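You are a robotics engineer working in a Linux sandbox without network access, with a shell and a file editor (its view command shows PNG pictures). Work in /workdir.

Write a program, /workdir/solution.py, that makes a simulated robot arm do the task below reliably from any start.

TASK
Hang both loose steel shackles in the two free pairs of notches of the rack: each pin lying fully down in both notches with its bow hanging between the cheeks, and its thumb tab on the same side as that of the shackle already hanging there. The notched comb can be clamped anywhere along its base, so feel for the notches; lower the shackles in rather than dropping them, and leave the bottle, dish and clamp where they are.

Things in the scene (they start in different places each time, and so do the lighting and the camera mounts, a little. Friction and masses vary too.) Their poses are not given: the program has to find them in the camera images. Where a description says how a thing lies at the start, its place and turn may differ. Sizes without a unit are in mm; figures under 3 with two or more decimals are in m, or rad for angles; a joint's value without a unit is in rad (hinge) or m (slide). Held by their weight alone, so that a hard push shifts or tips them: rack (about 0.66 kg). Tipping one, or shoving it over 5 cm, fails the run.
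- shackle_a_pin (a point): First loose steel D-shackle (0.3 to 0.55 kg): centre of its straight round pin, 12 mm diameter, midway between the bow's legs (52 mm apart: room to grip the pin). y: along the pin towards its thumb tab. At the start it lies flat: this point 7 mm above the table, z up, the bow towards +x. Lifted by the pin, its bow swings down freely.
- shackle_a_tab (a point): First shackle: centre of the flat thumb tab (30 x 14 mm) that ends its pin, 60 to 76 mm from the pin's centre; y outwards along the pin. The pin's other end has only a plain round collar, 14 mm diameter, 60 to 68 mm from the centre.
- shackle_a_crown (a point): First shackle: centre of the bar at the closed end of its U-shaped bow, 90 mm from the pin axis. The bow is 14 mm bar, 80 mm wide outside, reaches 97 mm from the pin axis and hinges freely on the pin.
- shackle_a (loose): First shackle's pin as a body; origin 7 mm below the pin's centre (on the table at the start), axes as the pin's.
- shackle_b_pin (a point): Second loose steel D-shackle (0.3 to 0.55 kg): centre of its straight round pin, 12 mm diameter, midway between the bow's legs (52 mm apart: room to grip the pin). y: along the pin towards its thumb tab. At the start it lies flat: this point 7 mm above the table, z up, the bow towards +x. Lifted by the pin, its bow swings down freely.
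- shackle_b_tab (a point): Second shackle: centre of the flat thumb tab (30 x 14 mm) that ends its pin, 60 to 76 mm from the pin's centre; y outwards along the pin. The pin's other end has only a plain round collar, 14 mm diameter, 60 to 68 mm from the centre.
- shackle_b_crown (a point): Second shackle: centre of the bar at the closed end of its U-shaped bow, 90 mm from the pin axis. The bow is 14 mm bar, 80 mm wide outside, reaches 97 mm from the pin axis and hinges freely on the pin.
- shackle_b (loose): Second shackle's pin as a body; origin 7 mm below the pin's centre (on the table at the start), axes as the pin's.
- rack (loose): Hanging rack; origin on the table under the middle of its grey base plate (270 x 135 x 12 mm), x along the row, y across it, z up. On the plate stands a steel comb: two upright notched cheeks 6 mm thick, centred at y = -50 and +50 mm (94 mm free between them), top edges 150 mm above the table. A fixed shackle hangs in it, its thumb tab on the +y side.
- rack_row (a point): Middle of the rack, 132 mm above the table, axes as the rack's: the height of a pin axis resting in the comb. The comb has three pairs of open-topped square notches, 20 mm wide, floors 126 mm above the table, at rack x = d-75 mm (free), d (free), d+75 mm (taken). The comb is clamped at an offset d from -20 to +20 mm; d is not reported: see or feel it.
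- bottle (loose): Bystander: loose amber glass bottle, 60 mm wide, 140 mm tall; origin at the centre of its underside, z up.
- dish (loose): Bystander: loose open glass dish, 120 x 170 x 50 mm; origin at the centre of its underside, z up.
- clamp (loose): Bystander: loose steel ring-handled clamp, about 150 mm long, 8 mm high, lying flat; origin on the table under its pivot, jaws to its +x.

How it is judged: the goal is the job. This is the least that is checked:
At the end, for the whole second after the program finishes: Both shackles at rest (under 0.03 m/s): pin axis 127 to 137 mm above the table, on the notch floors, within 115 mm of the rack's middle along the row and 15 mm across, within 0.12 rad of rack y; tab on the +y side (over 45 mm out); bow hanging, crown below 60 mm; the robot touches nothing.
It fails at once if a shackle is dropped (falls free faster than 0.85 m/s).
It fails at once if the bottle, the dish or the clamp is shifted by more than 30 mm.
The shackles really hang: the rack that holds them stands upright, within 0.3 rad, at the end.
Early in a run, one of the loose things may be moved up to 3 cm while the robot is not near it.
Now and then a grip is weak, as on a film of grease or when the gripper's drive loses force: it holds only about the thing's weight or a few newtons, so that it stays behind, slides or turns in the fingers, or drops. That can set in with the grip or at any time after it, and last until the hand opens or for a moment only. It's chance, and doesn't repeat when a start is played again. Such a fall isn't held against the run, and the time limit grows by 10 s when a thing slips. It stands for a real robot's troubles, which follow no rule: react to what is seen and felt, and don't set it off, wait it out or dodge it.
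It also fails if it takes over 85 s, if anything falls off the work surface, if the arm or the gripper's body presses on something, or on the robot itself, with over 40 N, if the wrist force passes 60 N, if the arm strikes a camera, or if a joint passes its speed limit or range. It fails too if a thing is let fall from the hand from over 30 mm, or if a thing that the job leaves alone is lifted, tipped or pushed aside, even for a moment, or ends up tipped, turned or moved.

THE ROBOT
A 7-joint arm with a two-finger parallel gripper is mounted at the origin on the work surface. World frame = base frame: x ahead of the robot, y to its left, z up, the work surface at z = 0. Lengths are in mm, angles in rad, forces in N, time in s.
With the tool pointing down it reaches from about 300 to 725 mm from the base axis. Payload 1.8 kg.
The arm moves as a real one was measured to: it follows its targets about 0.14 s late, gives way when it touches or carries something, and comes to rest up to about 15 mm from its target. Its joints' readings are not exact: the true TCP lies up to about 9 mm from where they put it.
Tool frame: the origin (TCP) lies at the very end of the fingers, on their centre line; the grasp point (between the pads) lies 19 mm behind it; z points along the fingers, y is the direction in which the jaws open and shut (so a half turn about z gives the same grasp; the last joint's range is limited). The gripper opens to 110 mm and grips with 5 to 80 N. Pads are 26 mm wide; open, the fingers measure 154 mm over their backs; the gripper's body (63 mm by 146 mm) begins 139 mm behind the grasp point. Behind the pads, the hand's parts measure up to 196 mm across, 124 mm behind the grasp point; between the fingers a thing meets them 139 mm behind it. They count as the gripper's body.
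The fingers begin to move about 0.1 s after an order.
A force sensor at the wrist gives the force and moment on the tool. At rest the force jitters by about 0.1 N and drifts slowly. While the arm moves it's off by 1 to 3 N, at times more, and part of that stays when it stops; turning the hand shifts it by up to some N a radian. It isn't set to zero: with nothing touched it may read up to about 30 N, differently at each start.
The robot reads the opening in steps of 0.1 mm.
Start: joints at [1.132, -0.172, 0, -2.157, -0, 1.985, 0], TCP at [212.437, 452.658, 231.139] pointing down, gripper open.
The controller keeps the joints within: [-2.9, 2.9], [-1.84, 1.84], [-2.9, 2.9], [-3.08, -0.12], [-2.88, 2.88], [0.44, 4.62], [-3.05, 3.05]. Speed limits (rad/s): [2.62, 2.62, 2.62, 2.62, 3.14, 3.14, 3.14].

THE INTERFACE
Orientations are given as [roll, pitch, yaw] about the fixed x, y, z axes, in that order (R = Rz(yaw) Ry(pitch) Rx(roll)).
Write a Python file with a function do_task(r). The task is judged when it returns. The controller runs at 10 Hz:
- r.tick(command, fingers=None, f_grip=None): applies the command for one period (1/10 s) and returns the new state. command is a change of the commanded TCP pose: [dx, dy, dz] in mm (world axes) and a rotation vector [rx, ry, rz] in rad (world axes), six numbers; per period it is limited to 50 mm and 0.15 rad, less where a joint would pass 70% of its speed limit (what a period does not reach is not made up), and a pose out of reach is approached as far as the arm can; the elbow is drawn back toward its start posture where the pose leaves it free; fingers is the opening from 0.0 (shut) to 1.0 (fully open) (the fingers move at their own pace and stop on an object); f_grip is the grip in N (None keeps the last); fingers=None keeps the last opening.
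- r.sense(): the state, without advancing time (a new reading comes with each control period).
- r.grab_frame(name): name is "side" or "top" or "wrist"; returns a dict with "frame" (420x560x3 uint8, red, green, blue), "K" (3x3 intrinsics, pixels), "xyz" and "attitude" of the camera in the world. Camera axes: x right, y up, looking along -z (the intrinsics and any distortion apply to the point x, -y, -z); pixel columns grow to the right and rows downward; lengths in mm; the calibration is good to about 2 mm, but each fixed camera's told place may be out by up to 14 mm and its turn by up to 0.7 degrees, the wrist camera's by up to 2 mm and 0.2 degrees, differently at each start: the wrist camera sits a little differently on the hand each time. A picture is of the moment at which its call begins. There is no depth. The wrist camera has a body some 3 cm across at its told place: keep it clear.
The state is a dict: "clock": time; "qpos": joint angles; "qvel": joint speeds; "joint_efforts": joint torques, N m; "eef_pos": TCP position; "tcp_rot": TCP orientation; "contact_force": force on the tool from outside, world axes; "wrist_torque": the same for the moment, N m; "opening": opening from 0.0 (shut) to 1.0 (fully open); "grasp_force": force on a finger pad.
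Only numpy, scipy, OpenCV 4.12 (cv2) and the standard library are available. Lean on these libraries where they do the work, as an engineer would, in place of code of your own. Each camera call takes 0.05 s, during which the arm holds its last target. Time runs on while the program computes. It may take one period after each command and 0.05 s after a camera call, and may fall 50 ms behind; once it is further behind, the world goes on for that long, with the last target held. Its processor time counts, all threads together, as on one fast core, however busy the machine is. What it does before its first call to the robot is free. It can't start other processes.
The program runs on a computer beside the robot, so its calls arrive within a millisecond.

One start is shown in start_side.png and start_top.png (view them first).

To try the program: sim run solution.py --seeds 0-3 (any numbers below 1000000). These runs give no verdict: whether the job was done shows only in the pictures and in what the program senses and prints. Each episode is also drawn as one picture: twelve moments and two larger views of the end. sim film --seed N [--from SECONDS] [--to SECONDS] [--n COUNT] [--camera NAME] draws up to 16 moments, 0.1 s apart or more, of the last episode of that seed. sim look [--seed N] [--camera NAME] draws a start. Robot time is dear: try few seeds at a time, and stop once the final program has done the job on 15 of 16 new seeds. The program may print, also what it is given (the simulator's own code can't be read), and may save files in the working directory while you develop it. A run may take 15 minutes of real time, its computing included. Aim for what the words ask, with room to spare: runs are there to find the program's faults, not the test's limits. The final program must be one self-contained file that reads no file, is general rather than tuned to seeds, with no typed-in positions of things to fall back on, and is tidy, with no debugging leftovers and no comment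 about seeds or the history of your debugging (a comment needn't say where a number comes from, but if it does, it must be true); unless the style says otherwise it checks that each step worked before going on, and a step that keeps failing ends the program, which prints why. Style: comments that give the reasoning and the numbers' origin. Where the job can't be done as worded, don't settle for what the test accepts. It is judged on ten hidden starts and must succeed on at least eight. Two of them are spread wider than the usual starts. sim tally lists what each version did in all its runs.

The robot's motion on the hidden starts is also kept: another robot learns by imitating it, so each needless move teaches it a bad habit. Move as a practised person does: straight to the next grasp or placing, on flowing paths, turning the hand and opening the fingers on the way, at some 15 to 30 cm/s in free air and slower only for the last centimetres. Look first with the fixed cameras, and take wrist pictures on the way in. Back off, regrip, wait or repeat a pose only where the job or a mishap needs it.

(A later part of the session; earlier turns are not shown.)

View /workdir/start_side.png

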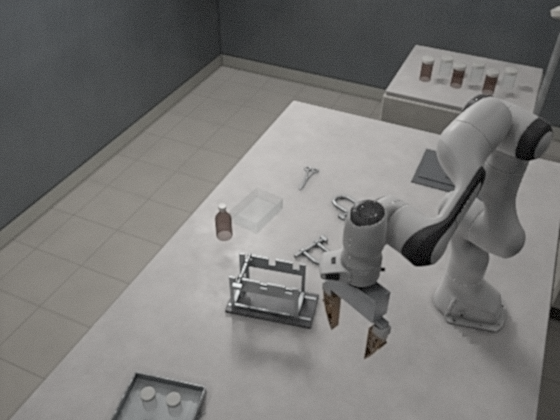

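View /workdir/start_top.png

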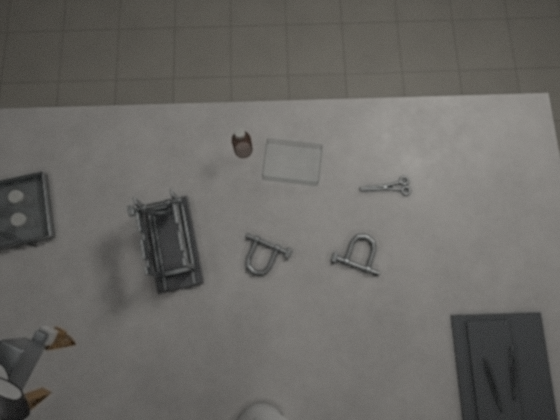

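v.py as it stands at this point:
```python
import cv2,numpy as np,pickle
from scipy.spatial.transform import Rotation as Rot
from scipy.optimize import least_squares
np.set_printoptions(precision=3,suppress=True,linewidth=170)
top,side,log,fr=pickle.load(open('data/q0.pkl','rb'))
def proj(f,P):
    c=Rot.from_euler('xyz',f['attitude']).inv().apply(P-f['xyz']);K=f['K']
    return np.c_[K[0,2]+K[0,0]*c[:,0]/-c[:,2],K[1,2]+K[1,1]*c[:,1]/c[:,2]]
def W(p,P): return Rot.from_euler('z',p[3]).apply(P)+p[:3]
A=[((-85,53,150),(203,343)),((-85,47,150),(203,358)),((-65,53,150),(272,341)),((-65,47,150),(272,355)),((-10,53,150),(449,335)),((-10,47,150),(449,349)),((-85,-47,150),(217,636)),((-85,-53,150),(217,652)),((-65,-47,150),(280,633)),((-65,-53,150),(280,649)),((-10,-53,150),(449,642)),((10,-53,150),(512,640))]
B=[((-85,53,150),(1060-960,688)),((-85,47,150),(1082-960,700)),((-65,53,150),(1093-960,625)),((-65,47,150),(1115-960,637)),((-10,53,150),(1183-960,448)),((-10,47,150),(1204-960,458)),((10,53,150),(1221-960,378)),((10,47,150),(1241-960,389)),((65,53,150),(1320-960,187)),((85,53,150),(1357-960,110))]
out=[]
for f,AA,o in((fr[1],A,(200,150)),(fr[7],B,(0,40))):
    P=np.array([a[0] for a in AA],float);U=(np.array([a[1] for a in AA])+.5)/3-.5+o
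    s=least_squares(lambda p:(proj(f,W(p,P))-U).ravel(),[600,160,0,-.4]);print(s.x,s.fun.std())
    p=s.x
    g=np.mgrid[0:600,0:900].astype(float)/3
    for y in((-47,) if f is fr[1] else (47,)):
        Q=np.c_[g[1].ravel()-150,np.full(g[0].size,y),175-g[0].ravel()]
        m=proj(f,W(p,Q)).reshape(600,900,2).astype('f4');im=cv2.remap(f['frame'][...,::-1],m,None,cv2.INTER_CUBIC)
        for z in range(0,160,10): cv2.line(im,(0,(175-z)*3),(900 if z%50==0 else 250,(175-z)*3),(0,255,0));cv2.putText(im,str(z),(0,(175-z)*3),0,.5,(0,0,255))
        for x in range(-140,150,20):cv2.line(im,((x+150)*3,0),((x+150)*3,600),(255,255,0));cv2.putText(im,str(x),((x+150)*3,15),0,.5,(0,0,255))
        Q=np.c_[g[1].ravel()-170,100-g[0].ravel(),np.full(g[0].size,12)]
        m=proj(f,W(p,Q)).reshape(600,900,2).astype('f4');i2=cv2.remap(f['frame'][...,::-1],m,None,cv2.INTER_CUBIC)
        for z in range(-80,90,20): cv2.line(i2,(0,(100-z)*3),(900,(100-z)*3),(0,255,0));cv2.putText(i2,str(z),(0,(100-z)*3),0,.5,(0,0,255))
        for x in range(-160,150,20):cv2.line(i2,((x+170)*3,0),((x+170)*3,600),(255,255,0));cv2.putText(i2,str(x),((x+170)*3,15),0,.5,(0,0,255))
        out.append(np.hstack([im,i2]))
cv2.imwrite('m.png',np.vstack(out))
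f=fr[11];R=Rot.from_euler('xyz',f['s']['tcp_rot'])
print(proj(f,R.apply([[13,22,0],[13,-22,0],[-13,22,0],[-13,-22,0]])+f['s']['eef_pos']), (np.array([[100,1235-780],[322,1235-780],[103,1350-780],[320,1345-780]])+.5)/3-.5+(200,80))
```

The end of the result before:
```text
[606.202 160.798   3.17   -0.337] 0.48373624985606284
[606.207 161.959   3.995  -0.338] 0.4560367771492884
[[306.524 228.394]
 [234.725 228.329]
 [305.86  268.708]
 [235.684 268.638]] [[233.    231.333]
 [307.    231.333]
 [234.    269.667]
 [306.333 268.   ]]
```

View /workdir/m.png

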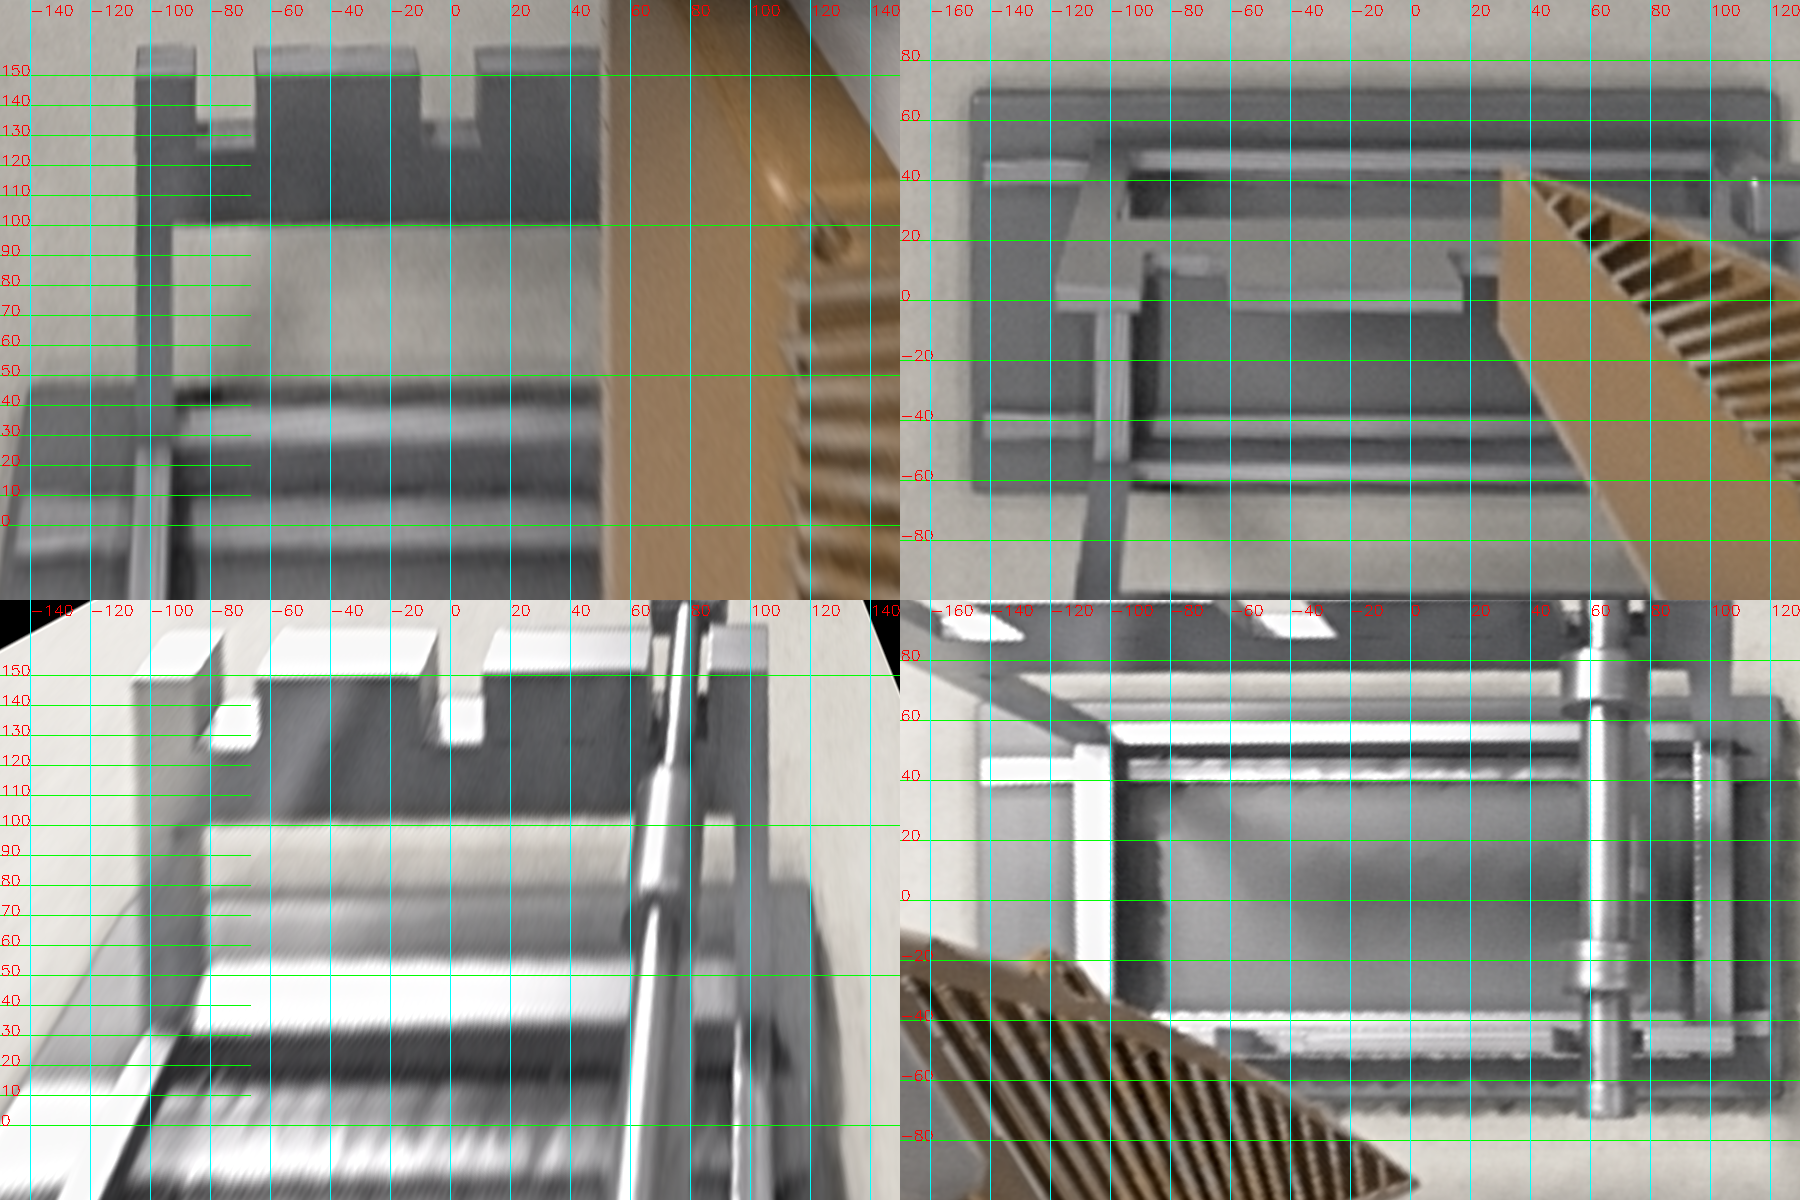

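```bash
cd /workdir; cat > vis.py <<'E'
"""Hang two loose D-shackles in the free notches of the rack.

The top camera finds the rack and the shackles roughly. Wire models of them are then fitted to
wrist pictures taken on the way in. The wrist camera shares the joints' reading errors with the
hand, so those errors cancel as the hand comes near. Touch has the last word on height: the table
under the fingertips, the notch floors under the pin.

Units are mm, rad, N and s. Sizes come from the task's description unless marked "measured".
"""
import itertools
from collections import namedtuple

import cv2
import numpy as np
from scipy.ndimage import maximum_filter
from scipy.spatial.transform import Rotation

cv2.setNumThreads(1)  # the time of all threads is charged, so more of them gain nothing

UP = np.array([0.0, 0.0, 1.0])
PIN_ON_TABLE = 7.0      # height of the pin's axis when the shackle lies flat
PIN_IN_NOTCH = 132.0    # ... and when it lies on the notch floors
NOTCH_DEPTH = 24.0      # cheek tops at 150, floors at 126
BOW_REACH = 97.0        # from the pin's axis to the far side of the crown
FREE_NOTCHES = (0.0, -75.0)  # along the row from the comb's middle, in the order they are filled
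FULL_OPENING = 110.0

Pose = namedtuple("Pose", "p R")
Fit = namedtuple("Fit", "pose share count")  # share of the `count` visible points found on edges


def rot_z(angle):
    return Rotation.from_rotvec(angle * UP).as_matrix()


def heading(vector):
    return np.arctan2(vector[1], vector[0])


def wrap(angle):
    return (angle + np.pi) % (2 * np.pi) - np.pi


def unit(vector):
    return vector / np.maximum(np.linalg.norm(vector, axis=-1, keepdims=True), 1e-9)


def corners(*spans):
    return np.array(list(itertools.product(*spans)), float)


# ---------------------------------------------------------------------------------- wire models

class Model:
    """Points along a thing's sharp edges and round bars, and the boxes that can hide them."""

    def __init__(self):
        self.samples = np.zeros((0, 7))  # place, direction, radius (0 on a sharp edge)
        self.solids = np.zeros((0, 3, 2))

    def line(self, *points, radius=0.0, step=4.0):
        for a, b in zip(np.array(points, float), np.array(points[1:], float)):
            n = max(1, round(np.linalg.norm(b - a) / step))
            places = a + np.outer((np.arange(n) + 0.5) / n, b - a)
            for side in {radius, -radius}:  # a round bar has an outline on either side
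                rows = np.c_[places, np.tile(np.r_[unit(b - a), side], (n, 1))]
                self.samples = np.r_[self.samples, rows]

    def solid(self, *spans):
        self.solids = np.r_[self.solids, [np.sort(spans)]]

    def visible(self, eye):
        """The outline seen from `eye`: points and their edges' directions, in model axes."""
        place, along, radius = self.samples[:, :3], self.samples[:, 3:6], self.samples[:, 6:]
        points = place + radius * unit(np.cross(along, eye - place))
        # Slab test of each line of sight; boxes shrink a little so as not to hide their own edges.
        slabs = self.solids + [0.3, -0.3]
        enter, leave = 0.0, 1.0
        for k in range(3):
            low, high = (slabs[:, k].T[..., None] - points[:, k]) / (eye[k] - points[:, k] + 1e-9)
            enter = np.maximum(enter, np.minimum(low, high))
            leave = np.minimum(leave, np.maximum(low, high))
        seen = ~(enter < leave).any(axis=0)
        return points[seen], along[seen]


def add_pin(model, x=0.0):
    """A pin along y with its collar, its tab and the bow's two eyes (18 mm across, measured)."""
    for y0, y1, radius in ((-68, -60, 7), (-60, -40, 6), (-40, -26, 9), (-26, 26, 6),
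                           (26, 40, 9), (40, 60, 6)):
        model.line((x, y0, 0), (x, y1, 0), radius=radius)
        core = 0.7 * radius  # the square that fits inside the round section
        model.solid((x - core, x + core), (y0, y1), (-core, core))
    for y, radius in ((-68, 7), (-40, 9), (-26, 9), (26, 9), (40, 9)):
        model.line(*[(x + radius * np.sin(a), y, radius * np.cos(a)) for a in np.linspace(-1, 1, 6)])
    model.line(*[(x + dx, y, 7) for dx, y in ((-15, 60), (-15, 76), (15, 76), (15, 60), (-15, 60))])
    model.solid((x - 15, x + 15), (60, 76), (-7, 7))
    return model


def shackle_model(side):
    """A lying shackle about its pin's centre, the bow towards +x (side 1) or -x (turned over)."""
    model = add_pin(Model())
    # The bend is four straight pieces (measured) on a radius of 33 mm, the legs' centre lines.
    bend = [(side * (57 + 33 * np.sin(a)), 33 * np.cos(a), 0) for a in np.linspace(0, np.pi, 5)]
    model.line((side * 10, 33, 0), *bend, (side * 10, -33, 0), radius=7.0)
    return model


def comb_model():
    """The comb with its fixed shackle, about the place of a pin in the middle notches.

    Of the base plate only the middle of the long edges is used, which looks the same wherever
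    the comb is clamped. The comb's length, windows and cross bars are measured.
    """
    model = Model()
    table, plate, sill, lintel, floor, top = np.array([0, 12, 28, 100, 126, 150]) - PIN_IN_NOTCH
    model.solid((-115, 115), (-67.5, 67.5), (table, plate))
    for side in (-1, 1):
        faces = (47 * side, 53 * side)
        model.line((-110, 67.5 * side, plate), (110, 67.5 * side, plate), step=10)
        model.solid((-105, 105), faces, (lintel, floor))
        model.solid((-105, 105), faces, (plate, sill))
        for x0, x1 in ((-105, -85), (-65, -10), (10, 65), (85, 105)):  # the teeth
            model.solid((x0, x1), faces, (floor - 1, top))
            for y in faces:
                model.line((x0, y, floor), (x0, y, top), (x1, y, top), (x1, y, floor), step=8)
            for x in (x0, x1):
                model.line((x, faces[0], top), (x, faces[1], top), step=2)
        for y in faces:
            model.line((-93, y, sill), (-93, y, lintel), (93, y, lintel), (93, y, sill),
                       (-93, y, sill), step=16)
            for x in (-105, 105):
                model.line((x, y, sill), (x, y, floor), step=16)
        for end in (-1, 1):
            model.solid((93 * end, 105 * end), faces, (plate, floor))
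        model.solid((93 * side, 105 * side), (-47, 47), (plate, sill))
        for x in (93 * side, 105 * side):
            model.line((x, -47, sill), (x, 47, sill), step=8)
    return add_pin(model, 75.0)


PIN = add_pin(Model())
LYING = {side: shackle_model(side) for side in (1, -1)}
COMB = comb_model()


# ------------------------------------------------------------------- fitting models to pictures

class View:
    """One picture with its camera, reduced to the brightness gradient."""

    EDGE = 0.012  # change of log brightness per pixel that stands clear of the noise (measured)

    def __init__(self, shot):
        self.K = np.asarray(shot["K"], float)
        self.eye = np.asarray(shot["xyz"], float)
        self.axes = Rotation.from_euler("xyz", shot["attitude"]).as_matrix() * [1, -1, -1]
        # The logarithm takes out the lighting's strength; the 20 calms the noise in dark places.
        self.light = np.log(cv2.cvtColor(shot["frame"], cv2.COLOR_RGB2GRAY).astype(np.float32) + 20)
        smooth = cv2.GaussianBlur(self.light, (0, 0), 0.7)
        self.slope = cv2.merge([cv2.Sobel(smooth, cv2.CV_32F, *order, scale=1 / 8)
                                for order in ((1, 0), (0, 1))])
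        self.clear = np.ones(self.light.shape, np.uint8)

    def project(self, points):
        local = (points - self.eye) @ self.axes
        return local[..., :2] / np.maximum(local[..., 2:], 1.0) * self.K.diagonal()[:2] + self.K[:2, 2]

    def hide(self, points):
        """Leave out the part of the picture covered by the hull of these world points."""
        cv2.fillConvexPoly(self.clear, cv2.convexHull(self.project(points).astype(np.int32)), 0)

    @staticmethod
    def read(image, pixels, how=cv2.INTER_LINEAR):
        return cv2.remap(image, pixels.astype(np.float32), None, how)

    def normals(self, points, along):
        return unit(self.project(points + along) - self.project(points))[:, ::-1] * [1, -1]

    def outline(self, model, pose):
        """The model's visible points, from its origin, and their directions, in world axes."""
        points, along = model.visible((self.eye - pose.p) @ pose.R)
        return points @ pose.R.T, along @ pose.R.T

    def search(self, model, pose, reach, turns, keep=4):
        """The likeliest poses on a grid of level shifts within `reach` and the given turns."""
        # Doubled angles make an edge count alike whichever side is brighter, as shiny steel
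        # needs, and make clutter of mixed directions cancel.
        gx, gy = cv2.split(self.slope)
        power = gx * gx + gy * gy + (2 * self.EDGE) ** 2
        field = cv2.merge([(gx * gx - gy * gy) / power * self.clear, 2 * gx * gy / power * self.clear])
        field = cv2.GaussianBlur(field, (0, 0), 1.0)
        steps = np.arange(-reach, reach + 1.0, 3.0)  # half a cheek's thickness
        shifts = corners(steps, steps, [0])
        points, along = self.outline(model, pose)
        some = np.linspace(0, len(points) - 1, min(len(points), 170)).astype(int)  # for speed
        moved = (shifts @ self.axes @ self.K.T).astype(np.float32)
        scores = []
        for turn in turns:
            world = pose.p + points[some] @ rot_z(turn).T
            nx, ny = self.normals(world, along[some] @ rot_z(turn).T).T
            rays = ((world - self.eye) @ self.axes @ self.K.T).astype(np.float32)
            u, v, w = (moved[:, k, None] + rays[:, k] for k in range(3))
            found = cv2.remap(field, u / w, v / w, cv2.INTER_NEAREST).reshape(len(shifts), -1)
            scores.append(found @ np.c_[nx * nx - ny * ny, 2 * nx * ny].astype(np.float32).ravel())
        grid = np.reshape(scores, (len(turns), len(steps), len(steps)))
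        peaks = np.flatnonzero(grid == maximum_filter(grid, 3))
        best = peaks[np.argsort(-grid.ravel()[peaks])[:keep]]
        return [Pose(pose.p + shifts[i % len(shifts)], rot_z(turns[i // len(shifts)]) @ pose.R)
                for i in best]

    def edge_gaps(self, pixels, normals, reach):
        """Pixels from each point along its normal to the best edge near it; NaN if there is none."""
        offsets = np.arange(-reach - 1, reach + 1.1, 0.5)
        slope = self.read(self.slope, pixels[:, None] + normals[:, None] * offsets[:, None])
        nx, ny = normals.T[..., None]
        across = np.abs(slope[..., 0] * nx + slope[..., 1] * ny)
        skew = np.abs(slope[..., 0] * ny - slope[..., 1] * nx)[:, 2:-2]
        mid = across[:, 2:-2]
        is_edge = ((mid >= across[:, 1:-3]) & (mid >= across[:, 3:-1])
                   & (mid > self.EDGE) & (skew < 0.6 * mid))  # 0.6: within 30 degrees
        merit = is_edge * mid / (mid + 4 * self.EDGE) * np.exp(-(offsets[2:-2] / reach) ** 2)
        rows, best = np.arange(len(pixels)), merit.argmax(axis=1)
        a, b, c = (across[rows, best + k] for k in (0, 2, 4))
        vertex = np.clip((c - a) / np.maximum(2 * (2 * b - a - c), 1e-6), -0.5, 0.5)
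        return np.where(merit[rows, best] > 0, offsets[best + 2] + vertex, np.nan)

    def refine(self, model, start, slack):
        """Pull the model onto the edges by robust Gauss-Newton steps.

        `slack` says how far each of x, y, z and the turns about them may plausibly be off.
        """
        arms, along = self.outline(model, start)
        seen = self.read(self.clear, self.project(start.p + arms)[None], cv2.INTER_NEAREST)[0] > 0
        arms, along = arms[seen], along[seen]
        if len(arms) < 20:
            return Fit(start, 0.0, len(arms))
        change = np.zeros(6)
        for reach in (5, 4, 3, 2, 2):
            turn = Rotation.from_rotvec(change[3:]).as_matrix()
            turned = arms @ turn.T
            points = start.p + change[:3] + turned
            pixels, normals = self.project(points), self.normals(points, along @ turn.T)
            gaps = self.edge_gaps(pixels, normals, reach)
            found = np.isfinite(gaps)
            per_mm = ((self.project(points + np.eye(3)[:, None]) - pixels) * normals).sum(axis=2).T
            jacobian, gaps = np.c_[per_mm, np.cross(turned, per_mm)][found], gaps[found]
            prior, step = 1 / np.square(slack), np.zeros(6)
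            for _ in range(3):
                # Cauchy weights; the 0.3 allows for neighbouring points erring together.
                weighted = 0.3 * jacobian.T / (1 + ((gaps - jacobian @ step) / (0.35 * reach)) ** 2)
                step = np.linalg.solve(weighted @ jacobian + np.diag(prior),
                                       weighted @ gaps - prior * change)
            change += step
        share = np.sum(np.abs(gaps - jacobian @ step) < 1.0) / len(arms)
        pose = Pose(start.p + change[:3], Rotation.from_rotvec(change[3:]).as_matrix() @ start.R)
        return Fit(pose, share, len(arms))

    def locate(self, model, guess, slack, reach=0.0, turns=(0.0,)):
        """The best fit at the guess or, given a `reach`, anywhere that near it."""
        starts = [guess] + (self.search(model, guess, reach, turns) if reach else [])
        fits = [self.refine(model, start, slack) for start in starts]
        # The root of the count keeps a lucky match of a few points from winning.
        return max(fits, key=lambda fit: fit.share * np.sqrt(fit.count))


class TableMap:
    """The top picture redrawn as a plan of the table, in which to find things from scratch."""

    CELL = 4.0
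    SLACK = (10, 10, 1, 0.003, 0.003, 0.2)  # from so far above, things are taken to lie level

    def __init__(self, view):
        self.view = view
        x, y = np.meshgrid(np.arange(100, 860, self.CELL), np.arange(-700, 700, self.CELL))
        self.places = np.dstack([x, y, np.zeros_like(x)])
        light = cv2.remap(view.light, view.project(self.places + PIN_ON_TABLE * UP).astype(np.float32),
                          None, cv2.INTER_LINEAR, borderMode=cv2.BORDER_REPLICATE)
        self.plan = np.clip((light - 3) * 96, 0, 255).astype(np.uint8)  # log(20..275) to bytes
        self.in_reach = (np.hypot(x, y) > 250) & (np.hypot(x, y) < 790)

    def matches(self, image, template, angles, keep):
        """Places and turns at which the square template correlates best with the image."""
        half = len(template) // 2
        image = cv2.copyMakeBorder(image, *[half] * 4, cv2.BORDER_REPLICATE)
        scores = np.array([
            cv2.matchTemplate(image, cv2.warpAffine(
                template, cv2.getRotationMatrix2D((half, half), -np.degrees(a), 1), template.shape),
                cv2.TM_CCORR) for a in angles])
        best = scores.max(axis=0)
        peaks = np.argwhere((best == maximum_filter(best, 13)) & self.in_reach)
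        peaks = sorted(map(tuple, peaks), key=lambda cell: -best[cell])[:keep]
        return [Pose(self.places[cell], rot_z(angles[scores[:, cell[0], cell[1]].argmax()]))
                for cell in peaks]

    @staticmethod
    def against_surround(shape, rim):
        """A template that rewards the shape and penalises a rim of so many cells around it."""
        disc = cv2.getStructuringElement(cv2.MORPH_ELLIPSE, (2 * rim + 1, 2 * rim + 1))
        surround = cv2.dilate(shape, disc) - shape
        return shape / shape.sum() - surround / surround.sum()

    def find_comb(self):
        """The rack is a dark oblong; the fixed shackle tells which way round it stands."""
        plate = np.zeros((91, 91), np.float32)
        plate[45 - 18:45 + 19, 45 - 34:45 + 35] = 1  # the base plate in cells, rounded up
        spots = self.matches(-self.plan.astype(np.float32), self.against_surround(plate, 6),
                             np.linspace(-np.pi / 2, np.pi / 2, 18, endpoint=False), keep=2)
        fits = [self.view.locate(COMB, Pose(spot.p + PIN_IN_NOTCH * UP, rot_z(flip) @ spot.R),
                                 self.SLACK, 45, np.linspace(-0.15, 0.15, 7))
                for spot in spots for flip in (0, np.pi)]
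        DEBUG('comb top', [round(f.share, 2) for f in fits])
        return max(fits, key=lambda fit: fit.share)

    def find_shackles(self, comb, sides):
        """Fits of shackles lying outside the rack, each with the side its bow is on, best first."""
        # Steel shows brighter or darker than the table, whose own shade is the local median.
        contrast = cv2.absdiff(self.plan, cv2.medianBlur(self.plan, 21)).astype(np.float32)
        middle = np.array([35.0, 0.0, 0.0])  # turning about here keeps the template small
        shape = np.zeros((53, 53), np.float32)
        for sample in LYING[1].samples:
            cell = np.round(26 + (sample[:2] - middle[:2]) / self.CELL).astype(int)
            cv2.circle(shape, cell.tolist(), 1, 1.0, -1)
        spots = self.matches(np.minimum(contrast, 20), self.against_surround(shape, 4),
                             np.linspace(-np.pi, np.pi, 36, endpoint=False), keep=8)
        found = []
        for spot, side in itertools.product(spots, sides):
            if np.all(np.abs((spot.p - comb.p) @ comb.R)[:2] < (115, 67)):
                continue
            guess = Pose(spot.p - spot.R @ middle + PIN_ON_TABLE * UP, spot.R * [side, side, 1])
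            found.append((self.view.locate(LYING[side], guess, self.SLACK, 9, (-0.1, 0, 0.1)), side))
        distinct = []
        for fit, side in sorted(found, key=lambda item: -item[0].share):
            centre = fit.pose.p + side * fit.pose.R @ middle
            if all(np.linalg.norm(centre - other) > 40 for _, _, other in distinct):
                distinct.append((fit, side, centre))
        return [(fit, side) for fit, side, _ in distinct]


def wrist_view(shot, hand, opening):
    """A wrist picture with the gripper left out; its outline is measured, with a margin."""
    view = View(shot)
    view.clear[320:] = 0  # the finger carriers and the gripper's body
    profile = ((-1.5, 1), (4, 1), (44, -72), (40, -125), (-1.5, -125))  # outwards from the pad, z
    for side in (-1, 1):
        finger = np.array([(x, side * (opening / 2 + y), z) for x in (-16, 16) for y, z in profile])
        view.hide(hand.p + finger @ hand.R.T)
    return view
E
cat > tv.py <<'E'
import builtins,pickle,time
builtins.DEBUG=print
from vis import *
np.set_printoptions(precision=3,suppress=True,linewidth=170)
def draw(im,v,m,pose,k,col=(0,255,0)):
    a,_=v.outline(m,pose)
    for u in v.project(pose.p+a):
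        if 0<=u[0]<559 and 0<=u[1]<419 and v.clear[int(u[1]),int(u[0])]: cv2.circle(im,tuple(np.round((u+.5)*k-.5).astype(int).tolist()),1,col,-1)
def big(f,k): return cv2.resize(f['frame'][...,::-1],None,fx=k,fy=k,interpolation=cv2.INTER_CUBIC)
def show(f): return f.pose.p.round(1),Rotation.from_matrix(f.pose.R).as_euler('xyz'),round(float(f.share),2),f.count
if __name__=='__main__':
    top,side,log,fr=pickle.load(open('data/q0.pkl','rb'))
    out=[]
    for i in list(range(1,13))+[0]:
        f=dict(top)
        if i: f['frame']=cv2.imread('pics/look_%d.png'%i)[...,::-1].copy()
        t=time.process_time();v=View(f);T=TableMap(v);c=T.find_comb();t1=time.process_time();S=T.find_shackles(c.pose,(1,))
        print(i,*show(c),[(round(float(s.share),2),k) for s,k in S],t1-t,time.process_time()-t1)
        im=big(f,2);draw(im,v,COMB,c.pose,2)
        for s,k in S[:2]:draw(im,v,LYING[k],s.pose,2,(0,0,255))
        out.append(im[220:660,200:930])
    cv2.imwrite('m.png',np.vstack([np.hstack(out[i:i+3]) for i in range(0,12,3)]))
    out=[]
    sh=min(S[:2],key=lambda s:abs(s[0].pose.p[1]+160))[0]
    for i,f in enumerate(fr):
        s=f['s'];t=time.process_time()
        v=wrist_view(f,Pose(s['eef_pos'],Rotation.from_euler('xyz',s['tcp_rot']).as_matrix()),s['opening']*110)
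        m,g=(COMB,c.pose) if i<9 else (LYING[1],sh.pose)
        ft=v.locate(m,g,(10,10,6,.01,.01,.1),54,(-.06,0,.06));print(i,*show(ft),time.process_time()-t)
        im=big(f,1.3);im[cv2.resize(v.clear,im.shape[1::-1])==0]//=2;draw(im,v,m,ft.pose,1.3);out.append(im)
    cv2.imwrite('w.png',np.vstack([np.hstack(out[i:i+3]) for i in range(0,12,3)]))
E
OMP_NUM_THREADS=1 python3 tv.py
```

View /workdir/m.png

View /workdir/w.png

```text
comb top [np.float64(0.52), np.float64(0.41), np.float64(0.32), np.float64(0.4)]
1 [693.1 200.7 132.3] [ 0.     0.    -0.412] 0.52 494 [(0.59, 1), (0.59, 1), (0.28, 1), (0.27, 1), (0.26, 1), (0.25, 1), (0.19, 1), (0.19, 1)] 0.11554471499999999 0.08072576100000001
comb top [np.float64(0.23), np.float64(0.22), np.float64(0.51), np.float64(0.32)]
2 [623.1 238.3 132.1] [-0.001 -0.001  0.068] 0.51 494 [(0.69, 1), (0.59, 1), (0.3, 1), (0.29, 1), (0.27, 1), (0.25, 1), (0.23, 1)] 0.09771001799999995 0.07081854700000001
comb top [np.float64(0.56), np.float64(0.46), np.float64(0.22), np.float64(0.27)]
3 [566.  272.8 131.8] [-0.001 -0.    -0.252] 0.56 500 [(0.68, 1), (0.67, 1), (0.26, 1), (0.24, 1), (0.21, 1), (0.2, 1)] 0.09831743699999995 0.06053003400000001
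comb top [np.float64(0.47), np.float64(0.39), np.float64(0.2), np.float64(0.24)]
4 [635.7 219.  131.8] [-0.001 -0.    -0.092] 0.47 495 [(0.55, 1), (0.51, 1), (0.4, 1), (0.32, 1), (0.21, 1), (0.18, 1)] 0.10541086099999997 0.06690691500000001
comb top [np.float64(0.53), np.float64(0.47), np.float64(0.26), np.float64(0.23)]
5 [553.4 229.2 132.2] [-0.001  0.    -0.062] 0.53 492 [(0.64, 1), (0.56, 1), (0.32, 1), (0.28, 1), (0.22, 1), (0.22, 1)] 0.09694256700000004 0.063647695
comb top [np.float64(0.51), np.float64(0.44), np.float64(0.24), np.float64(0.31)]
6 [520.6 296.3 132.2] [-0.     0.001 -0.274] 0.51 496 [(0.63, 1), (0.6, 1), (0.29, 1), (0.24, 1), (0.24, 1)] 0.097901778 0.05373939999999999
comb top [np.float64(0.49), np.float64(0.42), np.float64(0.22), np.float64(0.24)]
7 [654.1 157.3 131.9] [ 0.    -0.     0.233] 0.49 476 [(0.64, 1), (0.64, 1), (0.27, 1), (0.26, 1), (0.24, 1), (0.23, 1), (0.23, 1)] 0.1035451300000001 0.0767942989999999
comb top [np.float64(0.58), np.float64(0.5), np.float64(0.18), np.float64(0.17)]
8 [534.4 314.9 132.1] [0.    0.    0.099] 0.58 494 [(0.66, 1), (0.59, 1), (0.29, 1), (0.24, 1), (0.23, 1), (0.2, 1)] 0.09317634500000005 0.05771130300000005
comb top [np.float64(0.47), np.float64(0.38), np.float64(0.3), np.float64(0.23)]
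9 [525.7 166.6 131.9] [-0.001  0.    -0.319] 0.47 509 [(0.64, 1), (0.57, 1), (0.27, 1), (0.26, 1), (0.23, 1), (0.21, 1)] 0.09539698699999999 0.06095023300000002
comb top [np.float64(0.55), np.float64(0.4), np.float64(0.32), np.float64(0.26)]
10 [525.8 122.5 131.8] [-0.001 -0.001 -0.307] 0.55 498 [(0.64, 1), (0.57, 1)] 0.09564329700000007 0.03455384299999986
comb top [np.float64(0.56), np.float64(0.45), np.float64(0.35), np.float64(0.29)]
11 [466.1 323.2 132.2] [ 0.001 -0.    -0.221] 0.56 505 [(0.64, 1), (0.61, 1), (0.32, 1), (0.32, 1), (0.27, 1), (0.25, 1)] 0.10518637100000006 0.06759021600000015
comb top [np.float64(0.56), np.float64(0.38), np.float64(0.15), np.float64(0.2)]
12 [617.4 239.9 132. ] [-0.    -0.001 -0.13 ] 0.56 496 [(0.69, 1), (0.64, 1), (0.3, 1), (0.27, 1), (0.19, 1), (0.18, 1)] 0.10567950100000001 0.07431193799999969
comb top [np.float64(0.52), np.float64(0.44), np.float64(0.33), np.float64(0.33)]
0 [610.  156.3 132. ] [-0.001  0.    -0.347] 0.52 500 [(0.61, 1), (0.58, 1), (0.3, 1), (0.26, 1), (0.25, 1), (0.21, 1)] 0.103301439 0.05726284200000009
0 [606.2 159.8 131.9] [ 0.004 -0.    -0.349] 0.68 50 0.013684224999999994
1 [606.6 161.6 135.7] [ 0.005 -0.002 -0.333] 0.72 188 0.015250076000000057
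2 [606.7 161.3 136.7] [ 0.007 -0.002 -0.335] 0.63 217 0.015189926000000131
3 [606.8 160.8 135. ] [ 0.006 -0.004 -0.336] 0.64 325 0.01703714600000028
4 [606.8 160.6 135.5] [ 0.007 -0.003 -0.336] 0.66 321 0.017270327000000307
5 [606.5 160.6 132.8] [ 0.007 -0.001 -0.335] 0.59 316 0.017034647000000014
6 [606.9 160.6 137.7] [ 0.007 -0.008 -0.336] 0.69 366 0.01832512700000022
7 [607.  160.9 137.9] [ 0.011 -0.007 -0.337] 0.68 412 0.01907441700000012
8 [606.9 159.3 136.1] [-0.027 -0.004 -0.336] 0.59 323 0.017033175999999983
9 [ 519.3 -146.6    5.9] [-0.     0.001  0.051] 0.5 206 0.013935494999999687
10 [ 524.6 -149.    12.3] [-0.001 -0.002  0.038] 0.48 197 0.013915464999999738
11 [ 519.4 -146.7    4.9] [-0.     0.002  0.054] 0.42 178 0.014017726000000064
```

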